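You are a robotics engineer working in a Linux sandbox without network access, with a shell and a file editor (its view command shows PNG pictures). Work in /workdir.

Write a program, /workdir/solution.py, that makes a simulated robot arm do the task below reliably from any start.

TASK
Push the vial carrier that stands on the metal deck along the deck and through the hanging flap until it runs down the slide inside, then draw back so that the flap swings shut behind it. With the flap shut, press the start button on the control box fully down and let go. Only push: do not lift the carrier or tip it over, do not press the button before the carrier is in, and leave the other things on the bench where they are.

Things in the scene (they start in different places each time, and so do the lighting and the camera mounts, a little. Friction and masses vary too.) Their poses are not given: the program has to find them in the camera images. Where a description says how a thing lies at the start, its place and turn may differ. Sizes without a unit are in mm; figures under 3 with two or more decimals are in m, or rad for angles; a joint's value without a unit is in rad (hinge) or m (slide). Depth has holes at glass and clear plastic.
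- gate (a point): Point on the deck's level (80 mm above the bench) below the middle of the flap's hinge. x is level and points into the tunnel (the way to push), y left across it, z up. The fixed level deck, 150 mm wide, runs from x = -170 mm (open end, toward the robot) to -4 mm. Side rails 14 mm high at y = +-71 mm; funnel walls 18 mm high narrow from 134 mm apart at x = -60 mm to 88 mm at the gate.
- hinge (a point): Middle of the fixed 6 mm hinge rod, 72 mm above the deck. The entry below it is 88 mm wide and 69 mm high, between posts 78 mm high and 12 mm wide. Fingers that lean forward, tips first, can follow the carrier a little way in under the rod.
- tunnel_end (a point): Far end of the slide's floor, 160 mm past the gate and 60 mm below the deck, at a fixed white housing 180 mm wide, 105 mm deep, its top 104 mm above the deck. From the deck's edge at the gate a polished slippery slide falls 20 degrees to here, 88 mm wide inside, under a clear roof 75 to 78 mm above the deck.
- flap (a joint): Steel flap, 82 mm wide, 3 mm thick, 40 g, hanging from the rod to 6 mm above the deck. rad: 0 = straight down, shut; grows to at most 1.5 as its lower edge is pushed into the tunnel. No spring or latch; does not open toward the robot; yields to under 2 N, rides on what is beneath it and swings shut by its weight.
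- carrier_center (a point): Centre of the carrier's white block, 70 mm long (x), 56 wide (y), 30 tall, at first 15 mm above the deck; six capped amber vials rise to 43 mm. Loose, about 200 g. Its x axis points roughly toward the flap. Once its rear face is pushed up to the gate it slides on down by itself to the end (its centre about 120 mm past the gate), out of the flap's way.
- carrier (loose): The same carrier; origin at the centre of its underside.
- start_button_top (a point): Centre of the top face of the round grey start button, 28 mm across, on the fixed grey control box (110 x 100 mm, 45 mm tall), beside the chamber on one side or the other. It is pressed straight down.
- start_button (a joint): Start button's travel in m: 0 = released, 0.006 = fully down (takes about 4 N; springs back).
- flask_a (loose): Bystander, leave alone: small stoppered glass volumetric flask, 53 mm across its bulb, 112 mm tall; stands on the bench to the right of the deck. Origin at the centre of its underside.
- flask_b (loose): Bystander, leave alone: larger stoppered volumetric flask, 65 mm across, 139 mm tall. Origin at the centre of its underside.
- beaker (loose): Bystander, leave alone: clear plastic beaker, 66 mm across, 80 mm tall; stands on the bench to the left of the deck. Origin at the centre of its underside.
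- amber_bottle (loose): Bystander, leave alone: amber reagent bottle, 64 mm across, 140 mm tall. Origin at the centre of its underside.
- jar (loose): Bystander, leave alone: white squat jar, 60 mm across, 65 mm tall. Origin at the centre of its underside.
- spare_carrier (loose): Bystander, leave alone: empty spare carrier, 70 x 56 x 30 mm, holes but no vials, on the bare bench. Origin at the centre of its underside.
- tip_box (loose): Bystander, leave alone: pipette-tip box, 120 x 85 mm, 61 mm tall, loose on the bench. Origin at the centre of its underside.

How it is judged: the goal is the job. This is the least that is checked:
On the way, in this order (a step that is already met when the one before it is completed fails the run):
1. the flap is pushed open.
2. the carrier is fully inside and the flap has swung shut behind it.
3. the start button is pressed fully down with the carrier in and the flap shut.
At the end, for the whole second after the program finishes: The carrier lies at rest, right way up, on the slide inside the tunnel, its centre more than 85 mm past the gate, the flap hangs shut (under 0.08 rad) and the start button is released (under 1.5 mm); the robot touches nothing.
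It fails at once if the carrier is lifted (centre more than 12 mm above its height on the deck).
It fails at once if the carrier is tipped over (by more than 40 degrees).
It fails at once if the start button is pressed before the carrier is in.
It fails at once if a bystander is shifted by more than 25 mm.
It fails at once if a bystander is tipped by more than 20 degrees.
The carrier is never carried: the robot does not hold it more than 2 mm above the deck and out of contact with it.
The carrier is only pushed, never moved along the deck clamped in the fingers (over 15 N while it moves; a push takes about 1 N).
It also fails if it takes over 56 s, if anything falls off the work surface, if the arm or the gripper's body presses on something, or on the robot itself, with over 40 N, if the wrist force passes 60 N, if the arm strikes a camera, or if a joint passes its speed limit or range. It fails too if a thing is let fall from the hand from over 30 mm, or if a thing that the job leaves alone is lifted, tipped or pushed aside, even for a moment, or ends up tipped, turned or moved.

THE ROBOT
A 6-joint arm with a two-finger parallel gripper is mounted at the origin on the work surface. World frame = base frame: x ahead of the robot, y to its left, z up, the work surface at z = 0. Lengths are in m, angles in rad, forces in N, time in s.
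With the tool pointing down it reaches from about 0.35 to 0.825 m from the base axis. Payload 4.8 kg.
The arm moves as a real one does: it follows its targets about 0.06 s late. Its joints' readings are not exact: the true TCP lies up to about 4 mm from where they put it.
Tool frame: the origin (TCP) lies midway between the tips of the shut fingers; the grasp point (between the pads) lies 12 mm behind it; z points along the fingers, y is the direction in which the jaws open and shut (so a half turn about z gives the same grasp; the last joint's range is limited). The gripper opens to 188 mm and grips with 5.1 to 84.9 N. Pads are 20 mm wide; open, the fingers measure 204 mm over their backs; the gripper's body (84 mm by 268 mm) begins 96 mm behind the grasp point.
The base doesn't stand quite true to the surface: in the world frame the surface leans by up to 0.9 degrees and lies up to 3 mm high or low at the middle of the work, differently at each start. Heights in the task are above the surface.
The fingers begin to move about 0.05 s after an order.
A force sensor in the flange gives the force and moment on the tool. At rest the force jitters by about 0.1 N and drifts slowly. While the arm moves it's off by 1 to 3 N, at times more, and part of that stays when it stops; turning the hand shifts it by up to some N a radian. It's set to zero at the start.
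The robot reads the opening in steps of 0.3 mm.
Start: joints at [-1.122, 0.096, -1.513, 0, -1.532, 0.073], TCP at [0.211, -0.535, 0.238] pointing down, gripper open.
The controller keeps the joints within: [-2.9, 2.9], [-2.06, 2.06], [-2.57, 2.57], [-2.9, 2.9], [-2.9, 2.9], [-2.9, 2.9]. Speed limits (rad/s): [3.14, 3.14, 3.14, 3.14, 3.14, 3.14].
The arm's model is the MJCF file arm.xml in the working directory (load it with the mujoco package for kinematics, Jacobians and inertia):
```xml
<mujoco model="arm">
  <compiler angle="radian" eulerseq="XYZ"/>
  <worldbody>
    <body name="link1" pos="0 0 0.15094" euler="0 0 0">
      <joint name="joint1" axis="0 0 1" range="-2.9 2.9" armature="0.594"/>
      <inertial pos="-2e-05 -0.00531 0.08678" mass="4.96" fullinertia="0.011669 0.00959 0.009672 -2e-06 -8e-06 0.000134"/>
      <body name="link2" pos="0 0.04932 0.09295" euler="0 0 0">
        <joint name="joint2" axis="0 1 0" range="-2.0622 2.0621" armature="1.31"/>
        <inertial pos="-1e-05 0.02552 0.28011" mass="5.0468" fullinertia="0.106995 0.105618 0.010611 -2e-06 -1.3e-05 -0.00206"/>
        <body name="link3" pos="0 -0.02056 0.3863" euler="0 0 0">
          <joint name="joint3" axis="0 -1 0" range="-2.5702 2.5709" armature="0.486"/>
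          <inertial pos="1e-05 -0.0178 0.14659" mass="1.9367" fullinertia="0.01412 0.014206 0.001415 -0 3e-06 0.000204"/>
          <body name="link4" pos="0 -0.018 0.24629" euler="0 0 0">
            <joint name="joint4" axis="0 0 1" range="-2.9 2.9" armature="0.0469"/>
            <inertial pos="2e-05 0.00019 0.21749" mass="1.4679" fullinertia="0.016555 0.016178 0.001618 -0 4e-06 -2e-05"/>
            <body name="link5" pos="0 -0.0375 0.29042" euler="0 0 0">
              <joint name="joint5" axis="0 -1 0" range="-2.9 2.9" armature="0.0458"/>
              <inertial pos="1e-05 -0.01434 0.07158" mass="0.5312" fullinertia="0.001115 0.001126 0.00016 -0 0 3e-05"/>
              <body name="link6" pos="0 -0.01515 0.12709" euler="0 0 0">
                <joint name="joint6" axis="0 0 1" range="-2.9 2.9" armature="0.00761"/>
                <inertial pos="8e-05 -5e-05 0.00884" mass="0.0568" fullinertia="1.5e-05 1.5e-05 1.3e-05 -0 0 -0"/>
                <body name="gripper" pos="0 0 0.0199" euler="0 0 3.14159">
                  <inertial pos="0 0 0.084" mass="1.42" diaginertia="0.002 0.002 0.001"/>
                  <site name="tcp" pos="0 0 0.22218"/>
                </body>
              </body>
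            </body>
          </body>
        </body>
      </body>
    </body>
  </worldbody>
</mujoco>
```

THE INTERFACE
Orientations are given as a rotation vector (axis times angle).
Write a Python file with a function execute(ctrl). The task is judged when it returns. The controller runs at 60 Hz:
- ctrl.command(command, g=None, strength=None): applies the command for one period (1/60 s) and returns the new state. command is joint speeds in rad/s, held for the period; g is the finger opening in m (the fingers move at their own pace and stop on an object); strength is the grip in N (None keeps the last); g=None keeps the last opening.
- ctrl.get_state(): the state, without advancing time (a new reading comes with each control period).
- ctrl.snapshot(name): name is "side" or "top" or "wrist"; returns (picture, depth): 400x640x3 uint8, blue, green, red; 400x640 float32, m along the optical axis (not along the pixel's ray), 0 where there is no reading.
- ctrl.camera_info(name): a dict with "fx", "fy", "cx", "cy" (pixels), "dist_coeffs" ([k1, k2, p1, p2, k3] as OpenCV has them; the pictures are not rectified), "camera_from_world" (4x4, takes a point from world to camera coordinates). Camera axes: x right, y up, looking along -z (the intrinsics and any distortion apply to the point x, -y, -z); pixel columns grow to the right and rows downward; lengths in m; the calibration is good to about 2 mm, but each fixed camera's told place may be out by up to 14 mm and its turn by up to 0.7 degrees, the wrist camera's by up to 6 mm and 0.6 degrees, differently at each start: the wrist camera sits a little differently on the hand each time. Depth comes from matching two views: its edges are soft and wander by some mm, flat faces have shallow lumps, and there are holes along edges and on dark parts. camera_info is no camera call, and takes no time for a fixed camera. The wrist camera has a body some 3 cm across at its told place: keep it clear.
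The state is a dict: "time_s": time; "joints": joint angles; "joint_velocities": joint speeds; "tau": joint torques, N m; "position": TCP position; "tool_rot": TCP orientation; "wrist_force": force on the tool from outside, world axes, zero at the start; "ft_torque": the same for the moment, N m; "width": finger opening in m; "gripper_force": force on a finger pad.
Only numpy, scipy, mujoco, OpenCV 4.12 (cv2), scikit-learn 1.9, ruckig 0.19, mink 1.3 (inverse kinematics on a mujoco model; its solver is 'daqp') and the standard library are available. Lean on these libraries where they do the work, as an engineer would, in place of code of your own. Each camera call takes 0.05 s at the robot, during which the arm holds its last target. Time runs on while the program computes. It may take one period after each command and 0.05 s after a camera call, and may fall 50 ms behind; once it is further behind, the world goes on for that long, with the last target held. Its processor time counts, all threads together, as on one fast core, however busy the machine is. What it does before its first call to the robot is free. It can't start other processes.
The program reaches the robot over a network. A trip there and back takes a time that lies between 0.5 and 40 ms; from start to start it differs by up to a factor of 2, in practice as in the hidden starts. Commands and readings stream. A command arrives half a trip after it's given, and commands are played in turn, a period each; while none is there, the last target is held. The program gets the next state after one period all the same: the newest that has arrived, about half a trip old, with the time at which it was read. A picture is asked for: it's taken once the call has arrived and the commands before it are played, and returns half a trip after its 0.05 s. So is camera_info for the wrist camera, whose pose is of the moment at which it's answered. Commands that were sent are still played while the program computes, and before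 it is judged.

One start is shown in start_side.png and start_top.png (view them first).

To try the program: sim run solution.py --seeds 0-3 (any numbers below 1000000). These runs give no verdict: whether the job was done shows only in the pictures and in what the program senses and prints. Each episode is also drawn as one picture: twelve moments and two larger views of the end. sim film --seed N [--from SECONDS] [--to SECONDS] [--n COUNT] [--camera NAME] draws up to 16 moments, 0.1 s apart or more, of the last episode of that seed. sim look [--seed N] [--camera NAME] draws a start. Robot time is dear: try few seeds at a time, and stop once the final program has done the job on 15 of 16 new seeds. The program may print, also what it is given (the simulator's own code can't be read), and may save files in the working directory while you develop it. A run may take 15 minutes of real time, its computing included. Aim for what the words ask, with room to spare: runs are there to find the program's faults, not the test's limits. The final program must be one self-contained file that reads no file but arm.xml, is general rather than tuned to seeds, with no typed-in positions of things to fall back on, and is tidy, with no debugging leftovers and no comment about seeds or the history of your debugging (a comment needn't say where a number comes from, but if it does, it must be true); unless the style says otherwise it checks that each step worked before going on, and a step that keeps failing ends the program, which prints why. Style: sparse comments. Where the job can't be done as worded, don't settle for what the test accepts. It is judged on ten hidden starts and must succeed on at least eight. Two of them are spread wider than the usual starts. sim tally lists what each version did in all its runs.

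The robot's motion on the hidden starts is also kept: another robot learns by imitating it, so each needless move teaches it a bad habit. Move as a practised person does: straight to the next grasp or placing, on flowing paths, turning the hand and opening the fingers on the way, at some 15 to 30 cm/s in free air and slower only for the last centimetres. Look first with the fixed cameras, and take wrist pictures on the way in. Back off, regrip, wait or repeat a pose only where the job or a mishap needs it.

View /workdir/start_side.png

View /workdir/start_top.png

```bash
cd /workdir; ls -la; sim --help; sim run --help; sim film --help; sim look --help; nproc
```

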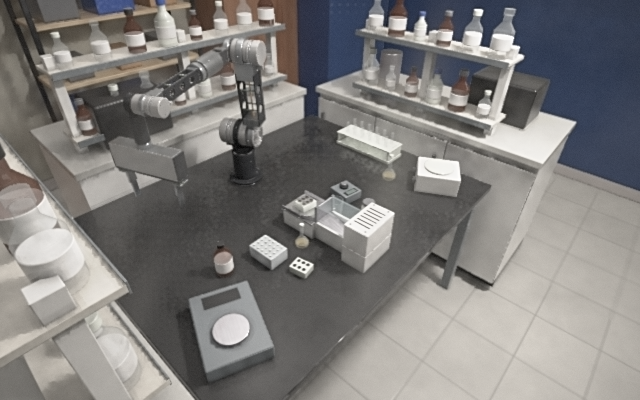

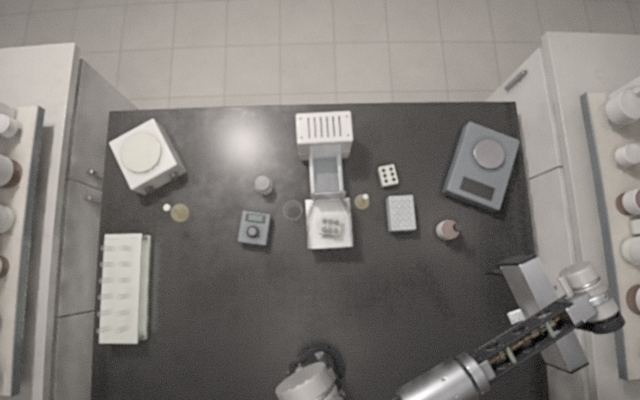

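```text
total 704
drwxr-xr-x  3 agent agent   4096 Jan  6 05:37 .
drwxr-xr-x 23 root  root    4096 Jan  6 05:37 ..
-rw-r--r--  1 agent agent   2080 Jan  1  1970 arm.xml
drwxr-xr-x  2 agent agent   4096 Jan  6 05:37 pics
-rw-r--r--  1 agent agent 361871 Jan  1  1970 start_side.png
-rw-r--r--  1 agent agent 337940 Jan  1  1970 start_top.png
usage: sim [-h] {run,look,film,tally} ...

positional arguments:
  {run,look,film,tally}

options:
  -h, --help            show this help message and exit
usage: sim run [-h] [--seeds SEEDS] [--film] program

positional arguments:
  program

options:
  -h, --help     show this help message and exit
  --seeds SEEDS
  --film
usage: sim film [-h] [--seed SEED] [--from START] [--to STOP] [--n N]
                [--camera CAMERA]

options:
  -h, --help       show this help message and exit
  --seed SEED
  --from START
  --to STOP
  --n N
  --camera CAMERA
usage: sim look [-h] [--seed SEED] [--camera CAMERA]

options:
  -h, --help       show this help message and exit
  --seed SEED
  --camera CAMERA
4
```

```bash
cd /workdir; mkdir -p data; cat > grab.py <<'E'
import numpy as np, pickle, time, os
def execute(ctrl):
    d={}
    for n in ("top","side","wrist"):
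        d[n]=[ctrl.snapshot(n) for _ in range(2)]
        d[n+"_i"]=ctrl.camera_info(n)
    d["s"]=ctrl.get_state()
    f="data/g_%d.pkl"%time.time_ns()
    pickle.dump(d,open(f,"wb"))
    print(f)
    for n in ("top","side","wrist"): print(d[n+"_i"])
    print(d["s"])
E
sim run grab.py --seeds 0-1; ls data pics; sim tally
```

```text
seed 0: ran (1.61 s)
  peaks (forces smoothed over 0.04 s; joint_speed as a share of its limit): {'wrist_N': 0.03, 'joint_speed': 0.0}
  printed:
    data/g_1799214204132129639.pkl
    {'fx': 348.841228919866, 'fy': 348.841228919866, 'cx': 315.81202385982766, 'cy': 208.74306398144327, 'dist_coeffs': array([-0.05798752,  0.        ,  0.        ,  0.        ,  0.        ]), 'camera_from_world': array([[-0.01298767, -0.99988984, -0.0071847 ,  0.004774  ],
           [ 0.98435527, -0.01404791,  0.17563415, -0.56290772],
           [-0.17571574, -0.00479122,  0.98442929, -1.16011286],
           [ 0.        ,  0.        ,  0.        ,  1.        ]])}
    {'fx': 379.6057083698595, 'fy': 379.6057083698595, 'cx': 320.94836106793196, 'cy': 199.51189254872568, 'dist_coeffs': array([-0.03882178,  0.        ,  0.        ,  0.        ,  0.        ]), 'camera_from_world': array([[ 0.76793134,  0.6404061 ,  0.01270745, -0.41766343],
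           [-0.37703054,  0.43589344,  0.81721777,  0.1054518 ],
           [ 0.51781215, -0.63235823,  0.57618889, -1.90641883],
           [ 0.        ,  0.        ,  0.        ,  1.        ]])}
    {'fx': 299.697919450002, 'fy': 299.697919450002, 'cx': 323.03838621836434, 'cy': 200.2746390912275, 'dist_coeffs': array([-0.05210508,  0.        ,  0.        ,  0.        ,  0.        ]), 'camera_from_world': array([[-0.93056575, -0.36609015, -0.00503846,  0.00402587],
           [ 0.35504052, -0.89894718, -0.25659343, -0.52418417],
           [ 0.08940702, -0.24056592,  0.9665063 , -0.5913484 ],
           [ 0.        ,  0.        ,  0.        ,  1.        ]])}
    {'time_s': 0.3083, 'joints': array([-1.12189024,  0.10125842, -1.51312523,  0.00462551, -1.52860824,
            0.07324584]), 'joint_velocities': array([ 3.49088417e-04,  5.94275245e-04,  7.80019360e-07, -1.18267408e-06,
           -8.95195765e-05,  7.83518768e-04]), 'tau': array([ -0.15350822, -22.48393836,  25.85016432,  -1.16887748,
            -0.27899587,   0.06284689]), 'position': array([ 0.21321616, -0.53521921,  0.23541593]), 'tool_rot': array([-2.59311291e+00,  1.76517762e+00, -1.72883132e-03]), 'wrist_force': array([ 0.06616446, -0.20899944, -0.05092018]), 'ft_torque': array([-0.0114463 ,  0.00668932,  0.00070448]), 'gripper_force': 0.0, 'width': 0.188034}
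seed 1: ran (1.62 s)
  peaks (forces smoothed over 0.04 s; joint_speed as a share of its limit): {'wrist_N': 0.1, 'joint_speed': 0.0}
  printed:
    data/g_1799214204317560242.pkl
    {'fx': 348.841228919866, 'fy': 348.841228919866, 'cx': 315.81202385982766, 'cy': 208.74306398144327, 'dist_coeffs': array([-0.05798752,  0.        ,  0.        ,  0.        ,  0.        ]), 'camera_from_world': array([[-0.01968475, -0.99976891, -0.00863957,  0.03379212],
           [ 0.9847719 , -0.02088094,  0.17259282, -0.54937723],
           [-0.17273334, -0.00511056,  0.98495537, -1.17812676],
           [ 0.        ,  0.        ,  0.        ,  1.        ]])}
    {'fx': 379.6057083698595, 'fy': 379.6057083698595, 'cx': 320.94836106793196, 'cy': 199.51189254872568, 'dist_coeffs': array([-0.03882178,  0.        ,  0.        ,  0.        ,  0.        ]), 'camera_from_world': array([[ 0.78393322,  0.61978901, -0.03619796, -0.43320731],
           [-0.34198196,  0.47974335,  0.80801897,  0.09450602],
           [ 0.51816701, -0.62105387,  0.58804341, -1.90693589],
           [ 0.        ,  0.        ,  0.        ,  1.        ]])}
    {'fx': 299.697919450002, 'fy': 299.697919450002, 'cx': 323.03838621836434, 'cy': 200.2746390912275, 'dist_coeffs': array([-0.05210508,  0.        ,  0.        ,  0.        ,  0.        ]), 'camera_from_world': array([[-0.93187423, -0.36274348, -0.00525269,  0.00389558],
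           [ 0.3521502 , -0.90099134, -0.25338674, -0.52420599],
           [ 0.08718176, -0.23797431,  0.9673508 , -0.59227315],
           [ 0.        ,  0.        ,  0.        ,  1.        ]])}
    {'time_s': 0.3167, 'joints': array([-1.12573987,  0.09640225, -1.51312535,  0.0045904 , -1.53014391,
            0.07301573]), 'joint_velocities': array([-0.00058112, -0.00015689,  0.00037355, -0.00038742,  0.00057303,
           -0.00049559]), 'tau': array([ 2.34931189e-01, -3.46333223e+01,  2.57747051e+01, -1.20567020e+00,
           -2.45397564e-01, -2.48251161e-02]), 'position': array([ 0.21091333, -0.53556093,  0.23820717]), 'tool_rot': array([-2.59132746,  1.77080274, -0.00622297]), 'wrist_force': array([-0.12288661,  0.06469292,  0.1477018 ]), 'ft_torque': array([-0.00839451,  0.00430542, -0.01121806]), 'gripper_force': 0.0, 'width': 0.188034}
2 run
data:
g_1799214204132129639.pkl
g_1799214204317560242.pkl

pics:
version 1, grab.py: 2 runs, on seeds 0-1; peak wrist force 0 N, highest fall 0 mm, largest shift of a thing to be left alone 0 mm
The program as it stands hasn't run.
```

```bash
cd /workdir; sim run grab.py --seeds 2-11 | grep -E "^seed"; i=0; for f in $(ls data/g_*.pkl|sort); do mv $f data/s$i.pkl; i=$((i+1)); done
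cat > v.py <<'E'
import pickle,cv2,numpy as np
ims=[]
for i in range(12):
    d=pickle.load(open(f'data/s{i}.pkl','rb'))
    ims.append(cv2.resize(d['top'][0][0][60:330,140:500],None,fx=1.4,fy=1.4,interpolation=cv2.INTER_CUBIC))
cv2.imwrite('pics/a.png',np.vstack([np.hstack(ims[i:i+4]) for i in (0,4,8)]))
d=pickle.load(open(f'data/s0.pkl','rb'))
r=[]
for n,lo,hi in(('top',1.0,1.35),('side',1.2,2.0),('wrist',.1,.6)):
    im,D=d[n][0]
    c=cv2.applyColorMap((np.clip((D-lo)/(hi-lo),0,1)*255).astype('u1'),cv2.COLORMAP_TURBO);c[D==0]=0
    r.append(np.hstack([im,c]))
cv2.imwrite('pics/b.png',np.vstack(r))
from scipy.spatial.transform import Rotation as R
s=d['s'];T=np.eye(4);T[:3,:3]=R.from_rotvec(s['tool_rot']).as_matrix();T[:3,3]=s['position']
print(T);print(np.linalg.inv(T)@np.linalg.inv(d['wrist_i']['camera_from_world']))
E
python v.py
```

View /workdir/pics/a.png

View /workdir/pics/b.png

```text
seed 2: ran (1.61 s)
seed 3: ran (1.62 s)
seed 4: ran (1.62 s)
seed 5: ran (1.62 s)
seed 6: ran (1.61 s)
seed 7: ran (1.62 s)
seed 8: ran (1.62 s)
seed 9: ran (1.62 s)
seed 10: ran (1.62 s)
seed 11: ran (1.62 s)
[[ 0.3667054  -0.93033032  0.00355646  0.21321616]
 [-0.9303355  -0.36669496  0.00326577 -0.53521921]
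 [-0.00173411 -0.00450628 -0.99998834  0.23541593]
 [ 0.          0.          0.          1.        ]]
[[-6.48082126e-04  9.66962714e-01  2.54917023e-01  8.19012171e-02]
 [ 9.99999648e-01  4.90720070e-04  6.80903472e-04 -2.05873234e-04]
 [ 5.33315370e-04  2.54917375e-01 -9.66962692e-01 -2.01787545e-01]
 [ 0.00000000e+00  0.00000000e+00  0.00000000e+00  1.00000000e+00]]
```

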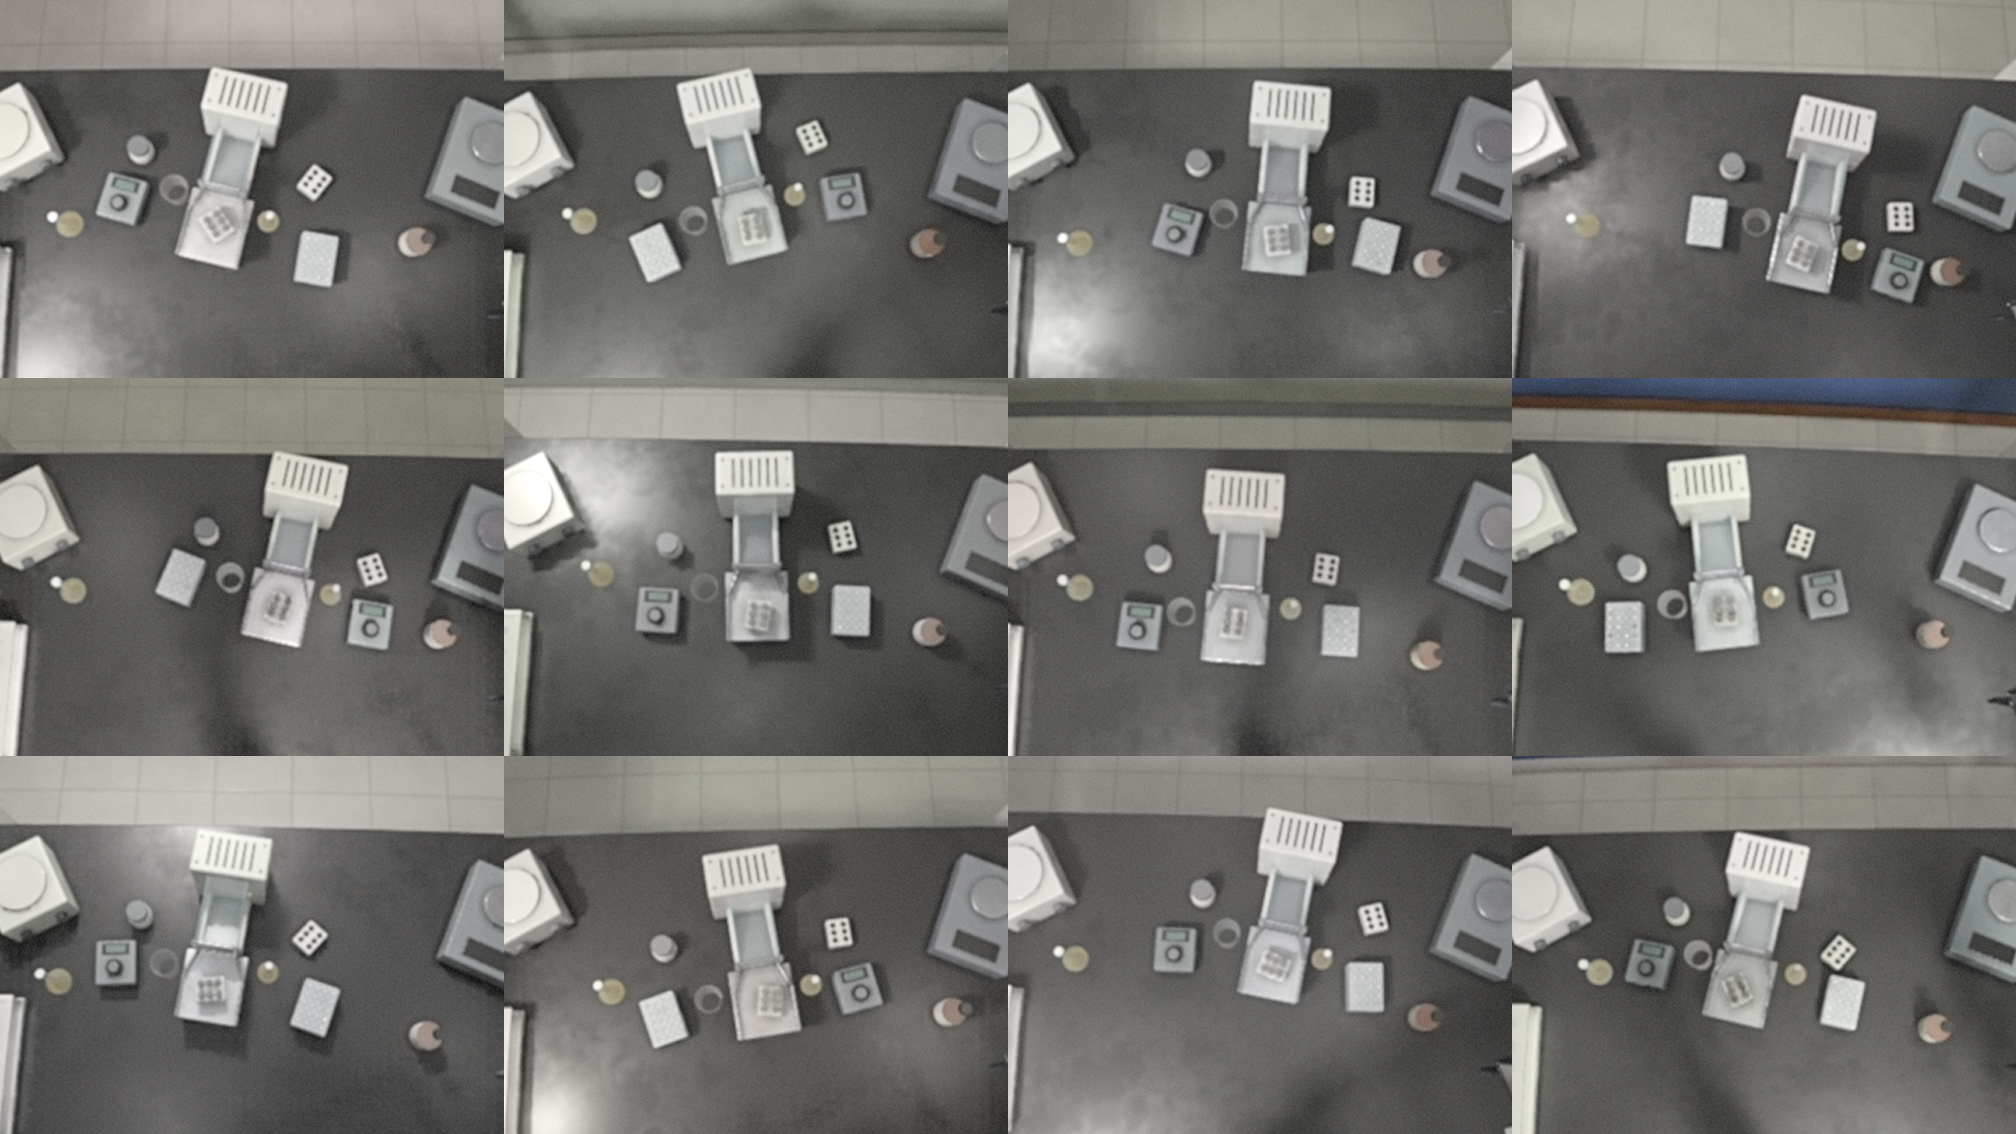

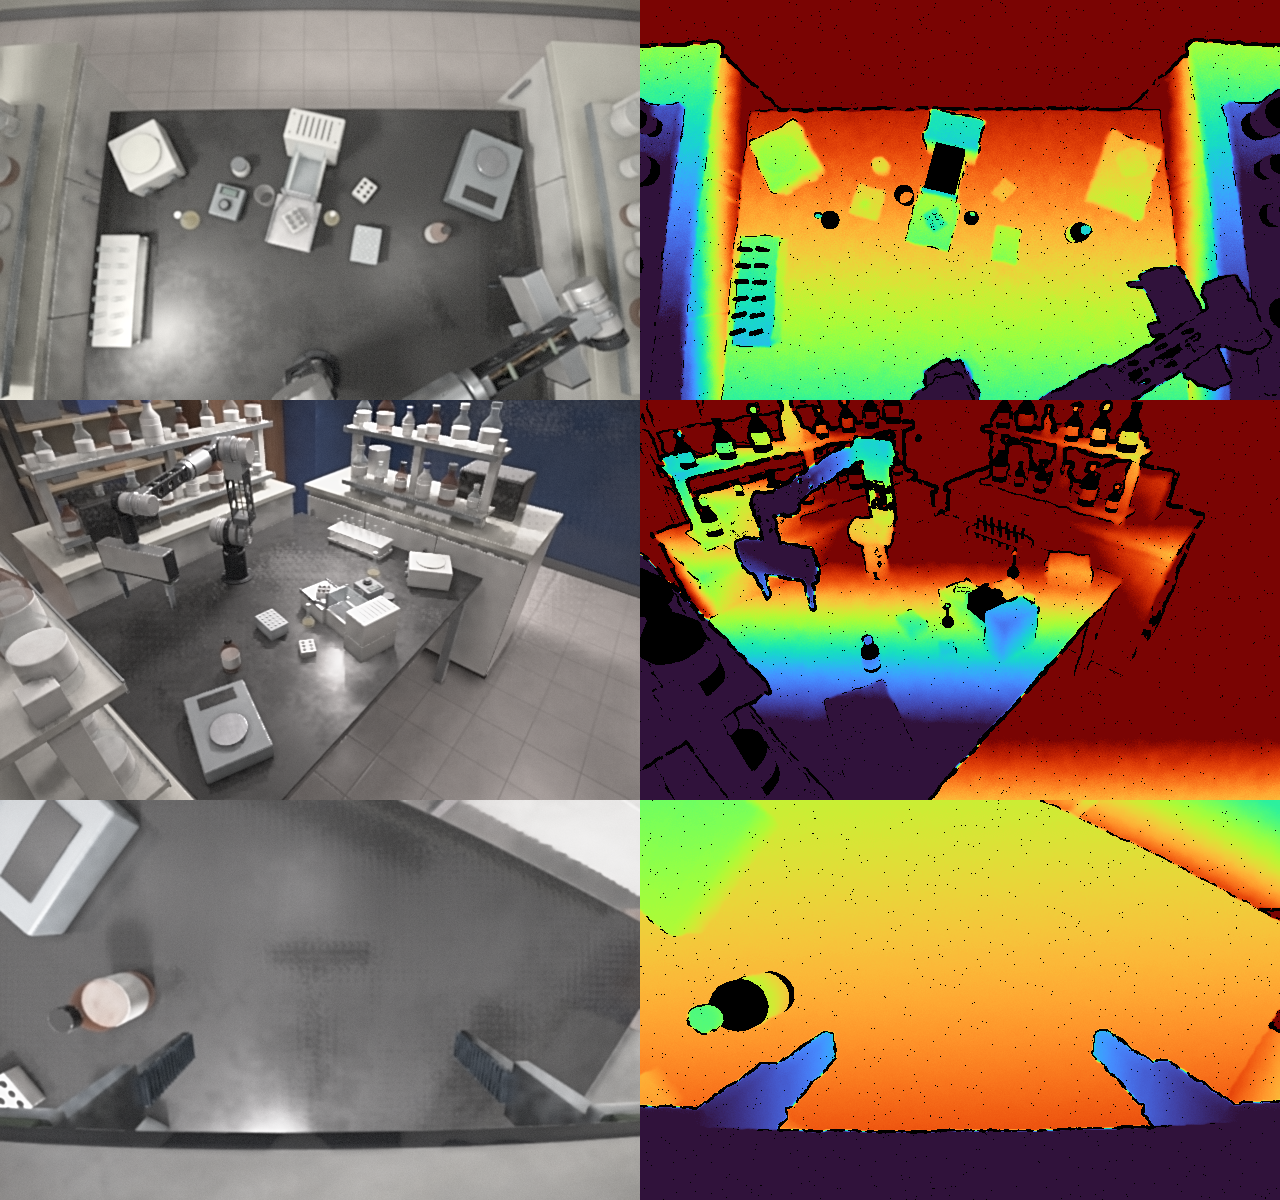

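```bash
cd /workdir; cat > u.py <<'E'
import pickle,cv2,numpy as np
from scipy.spatial.transform import Rotation as R
def cloud(D,info):
    K=np.array([[info['fx'],0,info['cx']],[0,info['fy'],info['cy']],[0,0,1]])
    u,v=np.meshgrid(np.arange(640.),np.arange(400.))
    n=cv2.undistortPoints(np.stack([u,v],-1).reshape(-1,1,2),K,info['dist_coeffs']).reshape(400,640,2)
    P=np.stack([n[...,0]*D,-n[...,1]*D,-D],-1)
    T=np.linalg.inv(info['camera_from_world'])
    return P@T[:3,:3].T+T[:3,3]
def col(Z,lo,hi,m=None):
    c=cv2.applyColorMap((np.clip((np.nan_to_num(Z)-lo)/(hi-lo),0,1)*255).astype('u1'),cv2.COLORMAP_TURBO)
    if m is not None:c[m]=0
    return c
E
cat > v.py <<'E'
from u import *
r=[]
for i in (0,10,11,3):
    d=pickle.load(open(f'data/s{i}.pkl','rb'))
    im,D=d['top'][0];P=cloud(D,d['top_i'])
    c=col(P[...,2],-.02,.2,D==0)
    r.append(np.hstack([cv2.resize(a[100:290,190:450],None,fx=3.5,fy=3.5,interpolation=k) for a,k in((im,cv2.INTER_CUBIC),(c,0))]))
cv2.imwrite('pics/a.png',np.vstack(r[:3]))
im,D=d['wrist'][0];P=cloud(D,d['wrist_i']);s=d['s']
Q=(P[D>0]-s['position'])@R.from_rotvec(s['tool_rot']).as_matrix()
for z in np.arange(-.13,.02,.005):
    q=Q[(abs(Q[:,2]-z)<.0025)&(Q[:,1]>0)&(Q[:,1]<.15)&(abs(Q[:,0])<.06)]
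    if len(q):print(round(z,3),len(q),np.round(np.percentile(q[:,0],[1,99])*1e3),np.round(np.percentile(q[:,1],[1,50,99])*1e3))
try:
    import matplotlib;print('mpl')
except Exception as e:print(e)
E
python v.py; sim look --seed 0 --camera side; sim look --seed 0
```

View /workdir/pics/a.png

```text
-0.13 3676 [20. 22.] [ 1. 45. 96.]
-0.125 1546 [19. 22.] [  1.  47. 101.]
-0.12 194 [15. 19.] [  3.  92. 111.]
-0.115 629 [11. 17.] [  7. 101. 115.]
-0.11 492 [ 8. 16.] [ 29. 100. 120.]
-0.105 270 [ 4. 14.] [ 24.  97. 123.]
-0.1 382 [-0. 12.] [ 60.  97. 121.]
-0.095 430 [-4. 12.] [ 35.  97. 112.]
-0.09 440 [-7. 12.] [ 28.  97. 123.]
-0.085 461 [-11.  12.] [ 31.  96. 114.]
-0.08 453 [-14.  12.] [ 77.  97. 107.]
-0.075 423 [-17.  12.] [ 95.  97. 126.]
-0.07 445 [-20.  12.] [ 95.  96. 117.]
-0.065 395 [-22.  12.] [ 93.  97. 113.]
-0.06 322 [-21.  10.] [ 93.  94. 112.]
-0.055 227 [-23.   7.] [ 93.  94. 128.]
-0.05 212 [-19.   6.] [ 93.  94. 111.]
-0.045 183 [-25.   6.] [ 93.  94. 121.]
-0.04 187 [-20.   5.] [ 93.  94. 112.]
-0.035 174 [-25.   5.] [ 93.  94. 108.]
-0.03 166 [-16.   5.] [ 93.  94. 116.]
-0.025 141 [-22.   6.] [ 93.  94. 110.]
-0.02 131 [-39.   6.] [ 93.  94. 122.]
-0.015 125 [-40.   6.] [ 93.  94. 120.]
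-0.01 116 [-28.   6.] [ 93.  94. 115.]
-0.005 77 [-25.   5.] [ 93.  95. 125.]
0.0 28 [-46.   5.] [ 95.  98. 130.]
0.005 16 [-35.   3.] [ 98. 107. 116.]
0.01 14 [-39.   0.] [ 99. 101. 118.]
0.015 6 [-35.  -0.] [102. 106. 114.]
No module named 'matplotlib'
picture: /workdir/pics/look_1.png
picture: /workdir/pics/look_2.png
```

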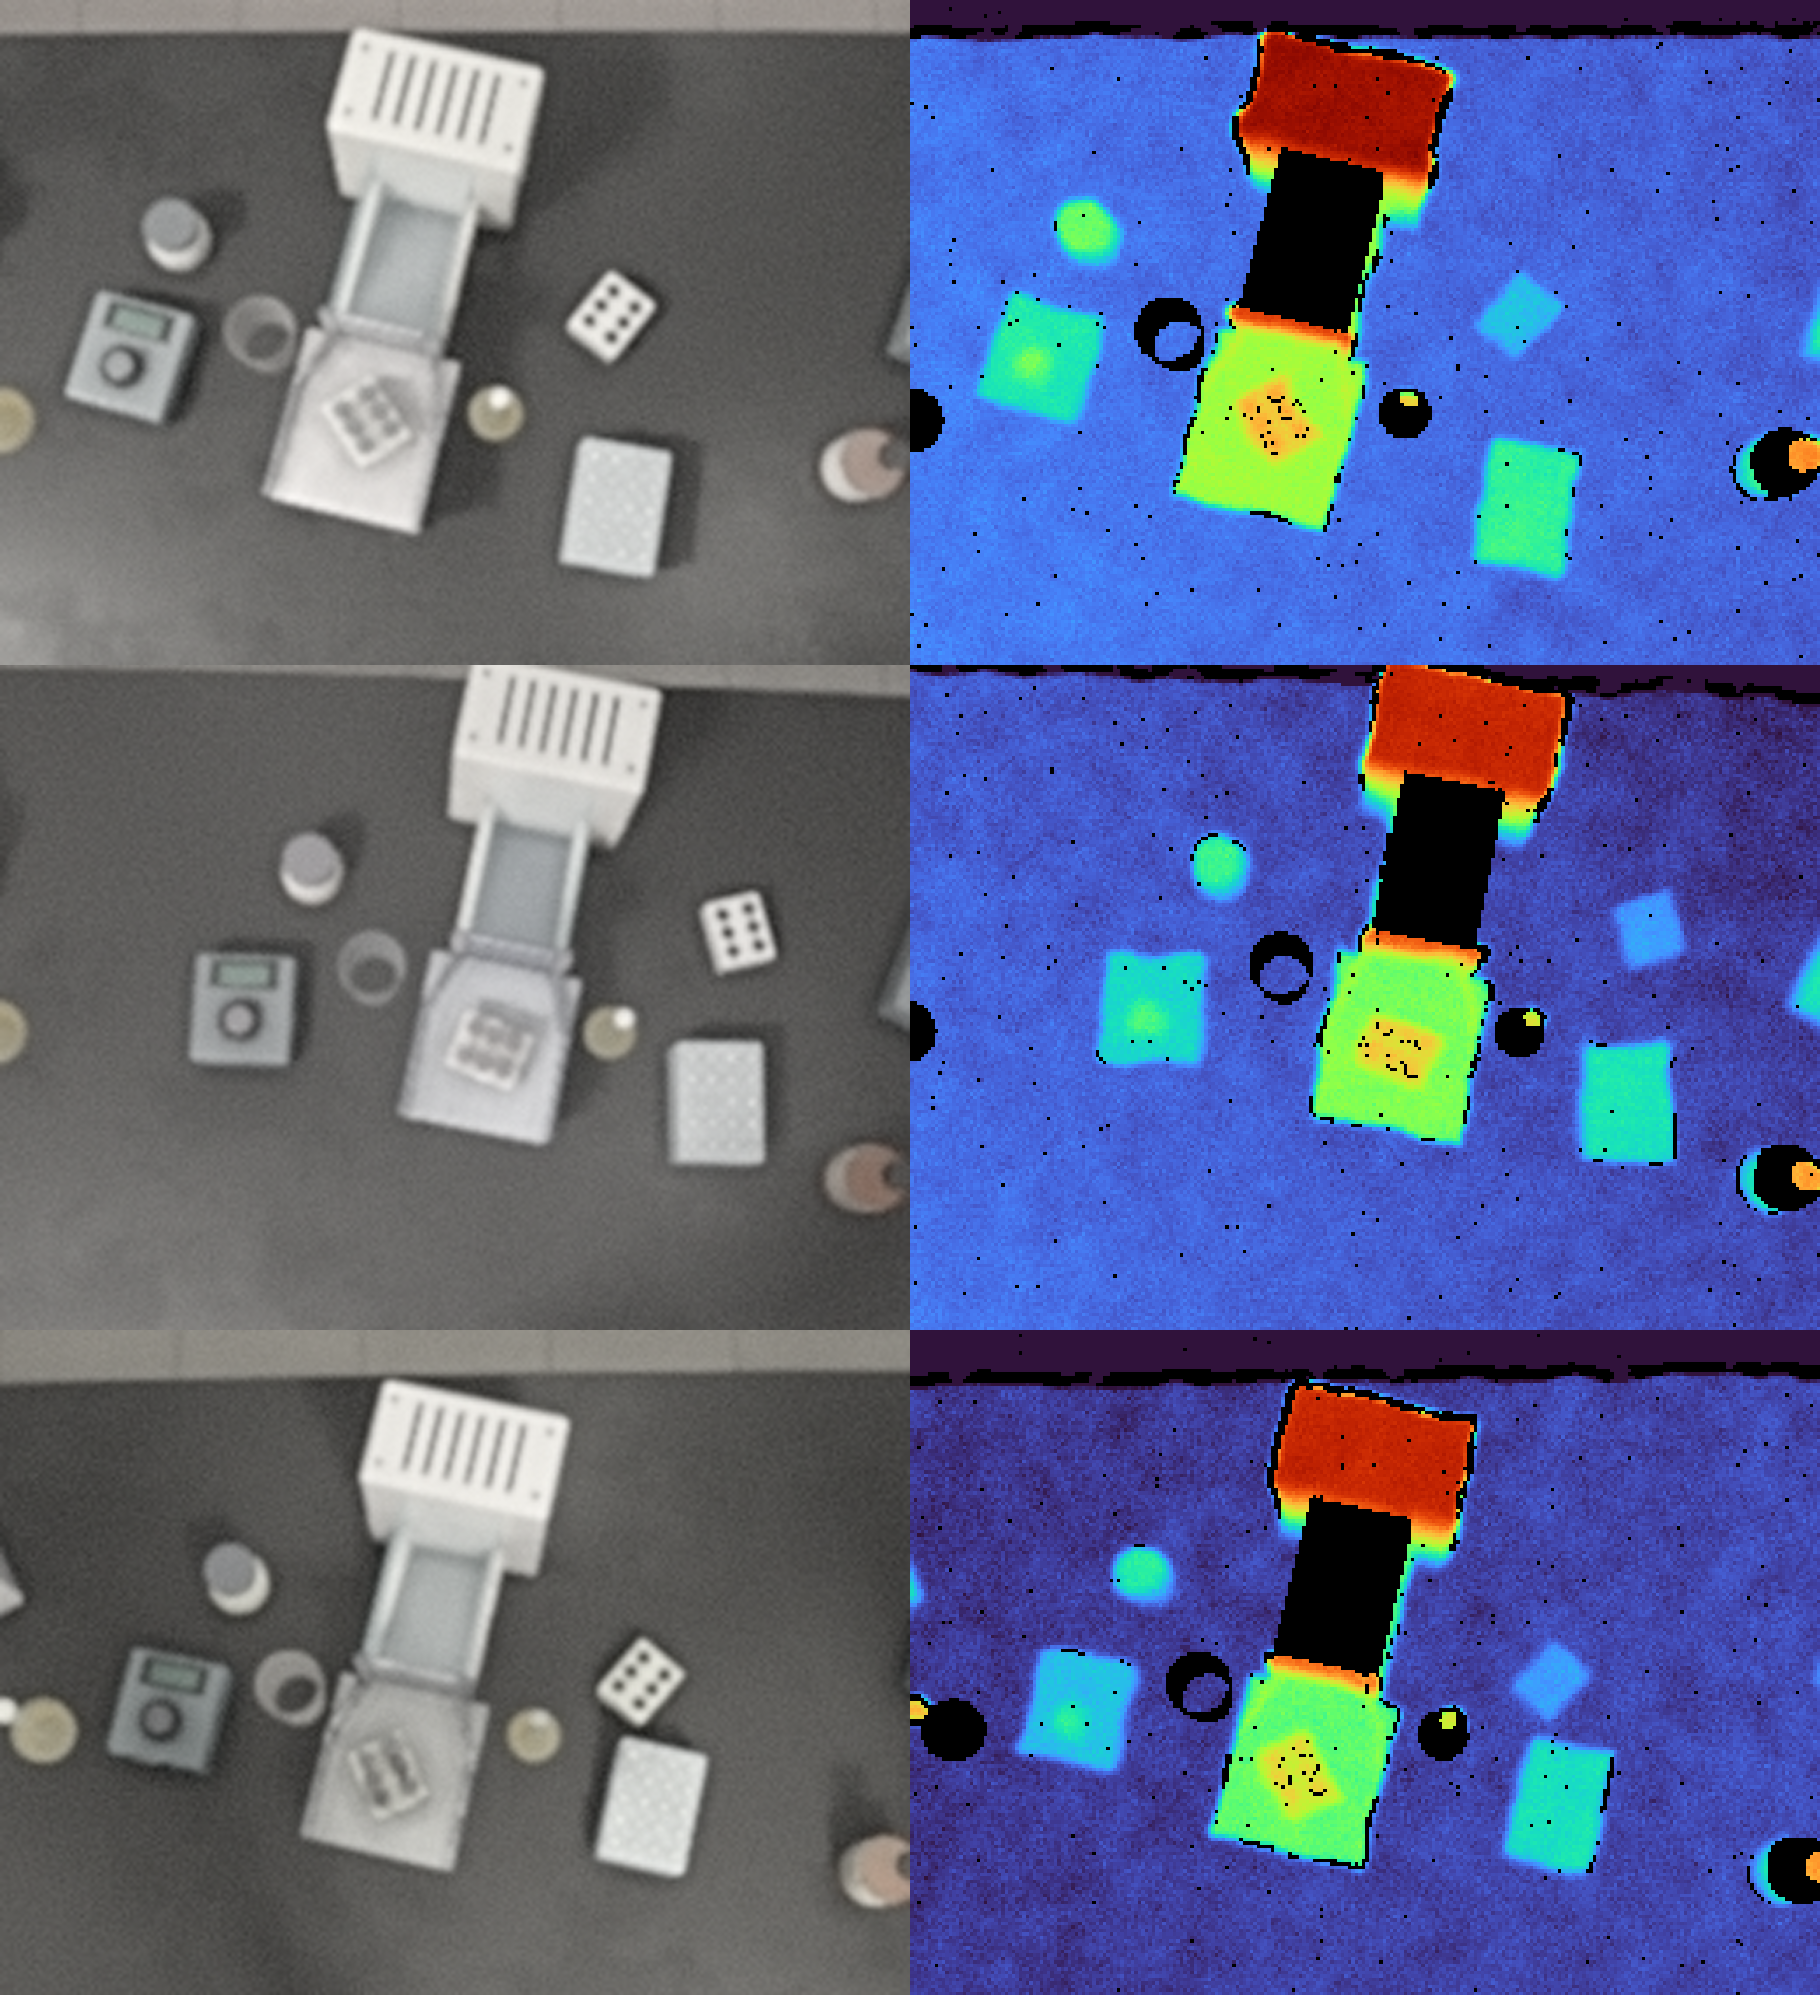

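```bash
cd /workdir; cat > base.py <<'E'
import cv2
import mink
import mujoco
import numpy as np
from ruckig import InputParameter, Ruckig, Trajectory
from scipy.interpolate import BSpline
from scipy.spatial.transform import Rotation
DT=1/60
def rays(info):
    K=np.array([[info['fx'],0,info['cx']],[0,info['fy'],info['cy']],[0,0,1]])
    uv=np.dstack(np.meshgrid(np.arange(640.),np.arange(400.)))
    n=cv2.undistortPoints(uv.reshape(-1,1,2),K,info['dist_coeffs']).reshape(400,640,2)
    return np.dstack([n[...,0],-n[...,1],-np.ones((400,640))])
def pts(D,info):
    T=np.linalg.inv(info['camera_from_world'])
    return (rays(info)*D[...,None])[D>0]@T[:3,:3].T+T[:3,3]
def fit_plane(p,bands):
    A=np.c_[p[:,:2],np.ones(len(p))];c=np.array([0,0,np.median(p[:,2])])
    for b in bands:
        m=abs(p[:,2]-A@c)<b;c=np.linalg.lstsq(A[m],p[m,2],rcond=None)[0]
    return c
def blobs(xy,cell,least):
    ij=((xy-xy.min(0))/cell).astype(int);g=np.zeros(ij.max(0)+1,np.uint8);g[tuple(ij.T)]=1
    lab=cv2.connectedComponents(g)[1][tuple(ij.T)]
    return [np.flatnonzero(lab==k) for k in np.flatnonzero(np.bincount(lab)>=least)]
def slabs(p,h,height,tol,size):
    q=p[abs(h-height)<tol];out=[]
    for b in blobs(q[:,:2],.005,150):
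        c,s,a=cv2.minAreaRect(q[b,:2].astype('f4'))
        out.append((np.abs(np.sort(s)-np.sort(size)).sum(),np.array(c),s,a))
    return sorted(out,key=lambda o:o[0])
def survey(p,v=False):
    p=p[(p[:,0]>.2)&(p[:,0]<1.1)&(abs(p[:,1])<.6)&(p[:,2]>-.05)]
    c=fit_plane(p[p[:,2]<.04][::7],(.02,.01,.005));h=p[:,2]-p[:,:2]@c[:2]-c[2]
    H=slabs(p,h,.184,.012,(.18,.105));D=slabs(p,h,.085,.014,(.166,.15));B=slabs(p,h,.045,.008,(.11,.1))
    if v:
        for X in(H,D,B):print('  ',[(round(x[0]*1e3),x[1].round(3)) for x in X[:2]])
    d=H[0][1]-D[0][1];n=np.linalg.norm(d);d/=n
    gate=D[0][1]+.087*d
    m=(np.linalg.norm(p[:,:2]-B[0][1],axis=1)<.045)&(h>.054)
    b=np.median(p[m,:2],0)
    if v:print(gate.round(3),np.degrees(np.arctan2(d[1],d[0])).round(1),round(n,4),b.round(3),(b-B[0][1]).round(3),m.sum(),np.percentile(h[m],80).round(3),c.round(3))
    return gate,np.arctan2(d[1],d[0]),b
def rot(yaw,lean): return Rotation.from_euler('ZYX',[yaw,-lean,np.pi]).as_matrix()
class Arm:
    def __init__(s,ctrl):
        s.m=mujoco.MjModel.from_xml_path('arm.xml');s.c=mink.Configuration(s.m)
        s.task=mink.FrameTask('tcp','site',1.,.3);s.ctrl=ctrl
        s.state=ctrl.get_state();s.q=s.state['joints'].copy()
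        Rm=Rotation.from_rotvec(s.state['tool_rot']).as_matrix()
        s.pose=np.r_[s.state['position'],np.arctan2(Rm[1,0],Rm[0,0]),0]
    def step(s,pose,g=None):
        s.task.set_target(mink.SE3.from_rotation_and_translation(mink.SO3.from_matrix(rot(*pose[3:])),pose[:3]))
        s.c.update(s.q);v=mink.solve_ik(s.c,[s.task],DT,'daqp',1e-6)
        v/=max(1,abs(v).max()/2.2);s.q=s.q+v*DT;s.pose=pose;s.state=s.ctrl.command(v,g)
    def go(s,pose,T,g=None):
        a=s.pose.copy();pose=np.array(pose)
        for u in np.linspace(0,1,int(T*60)):s.step(a+(pose-a)*u**3*(10-15*u+6*u*u),g)
E
cat > v.py <<'E'
from base import *
import pickle
for i in range(12):
    d=pickle.load(open(f'data/s{i}.pkl','rb'));print(i);survey(pts(d['top'][0][1],d['top_i']),1)
E
python v.py
cat base.py > look.py; cat >> look.py <<'E'
import pickle,time
def execute(ctrl):
    a=Arm(ctrl);L=[]
    def snap():
        for i in range(12):a.step(a.pose)
        L.append((*ctrl.snapshot('wrist'),ctrl.camera_info('wrist'),ctrl.get_state()))
        print((a.state['position']-a.pose[:3]).round(4),(a.state['joints']-a.q).round(4),a.q.round(2),a.state['wrist_force'].round(1))
    g,y,b=survey(pts(ctrl.snapshot('top')[1],ctrl.camera_info('top')))
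    snap();d=np.array([np.cos(y),np.sin(y)])
    a.go([*(g-.15*d),.2,y,.3],3.5,.026);snap()
    a.go([*(g-.15*d),.15,y,.35],1.);snap()
    a.go([*(g-.07*d),.15,y,.6],1.5);snap()
    a.go([*(g-.1*d),.2,y,.3],1.,0);
    a.go([*b,.19,y,0],2);snap()
    a.go([*b,.12,y,0],1);snap()
    pickle.dump((g,y,b,L),open('data/l_%d.pkl'%time.time_ns(),'wb'))
E
```

```text
0
   [(6, array([0.8  , 0.001]))]
   [(3, array([0.517, 0.075])), (43, array([0.762, 0.58 ]))]
   [(5, array([0.594, 0.307])), (25, array([ 0.438, -0.171]))]
[0.601 0.053] -14.7 0.2925 [0.582 0.31 ] [-0.011  0.003] 92 0.065 [-0.004  0.01   0.011]
1
   [(9, array([0.797, 0.092]))]
   [(5, array([0.513, 0.028])), (110, array([0.741, 0.546]))]
   [(3, array([ 0.582, -0.213])), (29, array([0.445, 0.264]))]
[0.598 0.047] 12.8 0.291 [ 0.568 -0.215] [-0.014 -0.003] 91 0.066 [-0.016  0.009  0.005]
2
   [(9, array([ 0.765, -0.088]))]
   [(9, array([ 0.476, -0.052])), (98, array([0.751, 0.537]))]
   [(2, array([0.5  , 0.194])), (25, array([ 0.451, -0.307]))]
[ 0.562 -0.063] -7.1 0.2912 [0.49  0.199] [-0.01   0.005] 102 0.065 [-0.001  0.013 -0.01 ]
3
   [(6, array([ 0.745, -0.171]))]
   [(8, array([ 0.461, -0.115])), (100, array([0.757, 0.538]))]
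   [(5, array([ 0.405, -0.352])), (27, array([0.534, 0.131]))]
[ 0.546 -0.131] -11.2 0.2896 [ 0.391 -0.347] [-0.014  0.005] 97 0.066 [0.007 0.013 0.005]
4
   [(4, array([ 0.791, -0.12 ]))]
   [(19, array([ 0.511, -0.056])), (42, array([0.746, 0.583]))]
   [(4, array([ 0.465, -0.289])), (21, array([0.584, 0.193]))]
[ 0.595 -0.075] -12.8 0.2878 [ 0.451 -0.288] [-0.014  0.001] 103 0.065 [-0.013 -0.002 -0.002]
5
   [(9, array([0.781, 0.015]))]
   [(15, array([0.491, 0.003])), (110, array([0.741, 0.531]))]
   [(7, array([0.472, 0.252])), (24, array([ 0.486, -0.235]))]
[0.578 0.007] 2.4 0.2902 [0.455 0.254] [-0.017  0.003] 94 0.065 [ 0.012 -0.003 -0.003]
6
   [(7, array([0.755, 0.026]))]
   [(3, array([0.462, 0.04 ])), (49, array([0.741, 0.581]))]
   [(6, array([0.461, 0.276])), (25, array([ 0.456, -0.218]))]
[0.548 0.036] -2.7 0.2937 [0.445 0.279] [-0.016  0.002] 126 0.065 [-0.01  -0.006  0.009]
7
   [(10, array([0.779, 0.111]))]
   [(7, array([0.491, 0.071])), (113, array([0.747, 0.529]))]
   [(9, array([ 0.544, -0.18 ])), (18, array([0.449, 0.315]))]
[0.577 0.083] 7.9 0.2913 [ 0.526 -0.185] [-0.018 -0.005] 90 0.065 [-0.006 -0.002  0.011]
8
   [(12, array([0.786, 0.065]))]
   [(108, array([0.744, 0.538])), (128, array([0.557, 0.098]))]
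   [(3, array([0.553, 0.354])), (27, array([ 0.456, -0.148]))]
[0.752 0.451] -84.9 0.475 [0.535 0.346] [-0.019 -0.008] 99 0.065 [ 0.015  0.011 -0.01 ]
9
   [(9, array([0.774, 0.019]))]
   [(4, array([ 0.483, -0.018])), (102, array([0.766, 0.539]))]
   [(1, array([ 0.508, -0.258])), (27, array([0.445, 0.229]))]
[ 0.569 -0.007] 7.2 0.2934 [ 0.492 -0.259] [-0.015 -0.001] 103 0.066 [-0.009 -0.006  0.007]
10
   [(14, array([ 0.823, -0.105]))]
   [(6, array([ 0.537, -0.051])), (46, array([0.753, 0.583]))]
   [(4, array([0.569, 0.2  ])), (10, array([ 0.483, -0.283]))]
[ 0.623 -0.067] -10.6 0.2912 [0.555 0.203] [-0.014  0.002] 103 0.065 [-0.013  0.015  0.008]
11
   [(7, array([ 0.771, -0.001]))]
   [(7, array([0.488, 0.065])), (50, array([0.734, 0.581]))]
   [(4, array([0.553, 0.303])), (27, array([ 0.449, -0.187]))]
[0.573 0.045] -13.1 0.2908 [0.535 0.305] [-0.018  0.002] 88 0.066 [-0.002 -0.006 -0.005]
```

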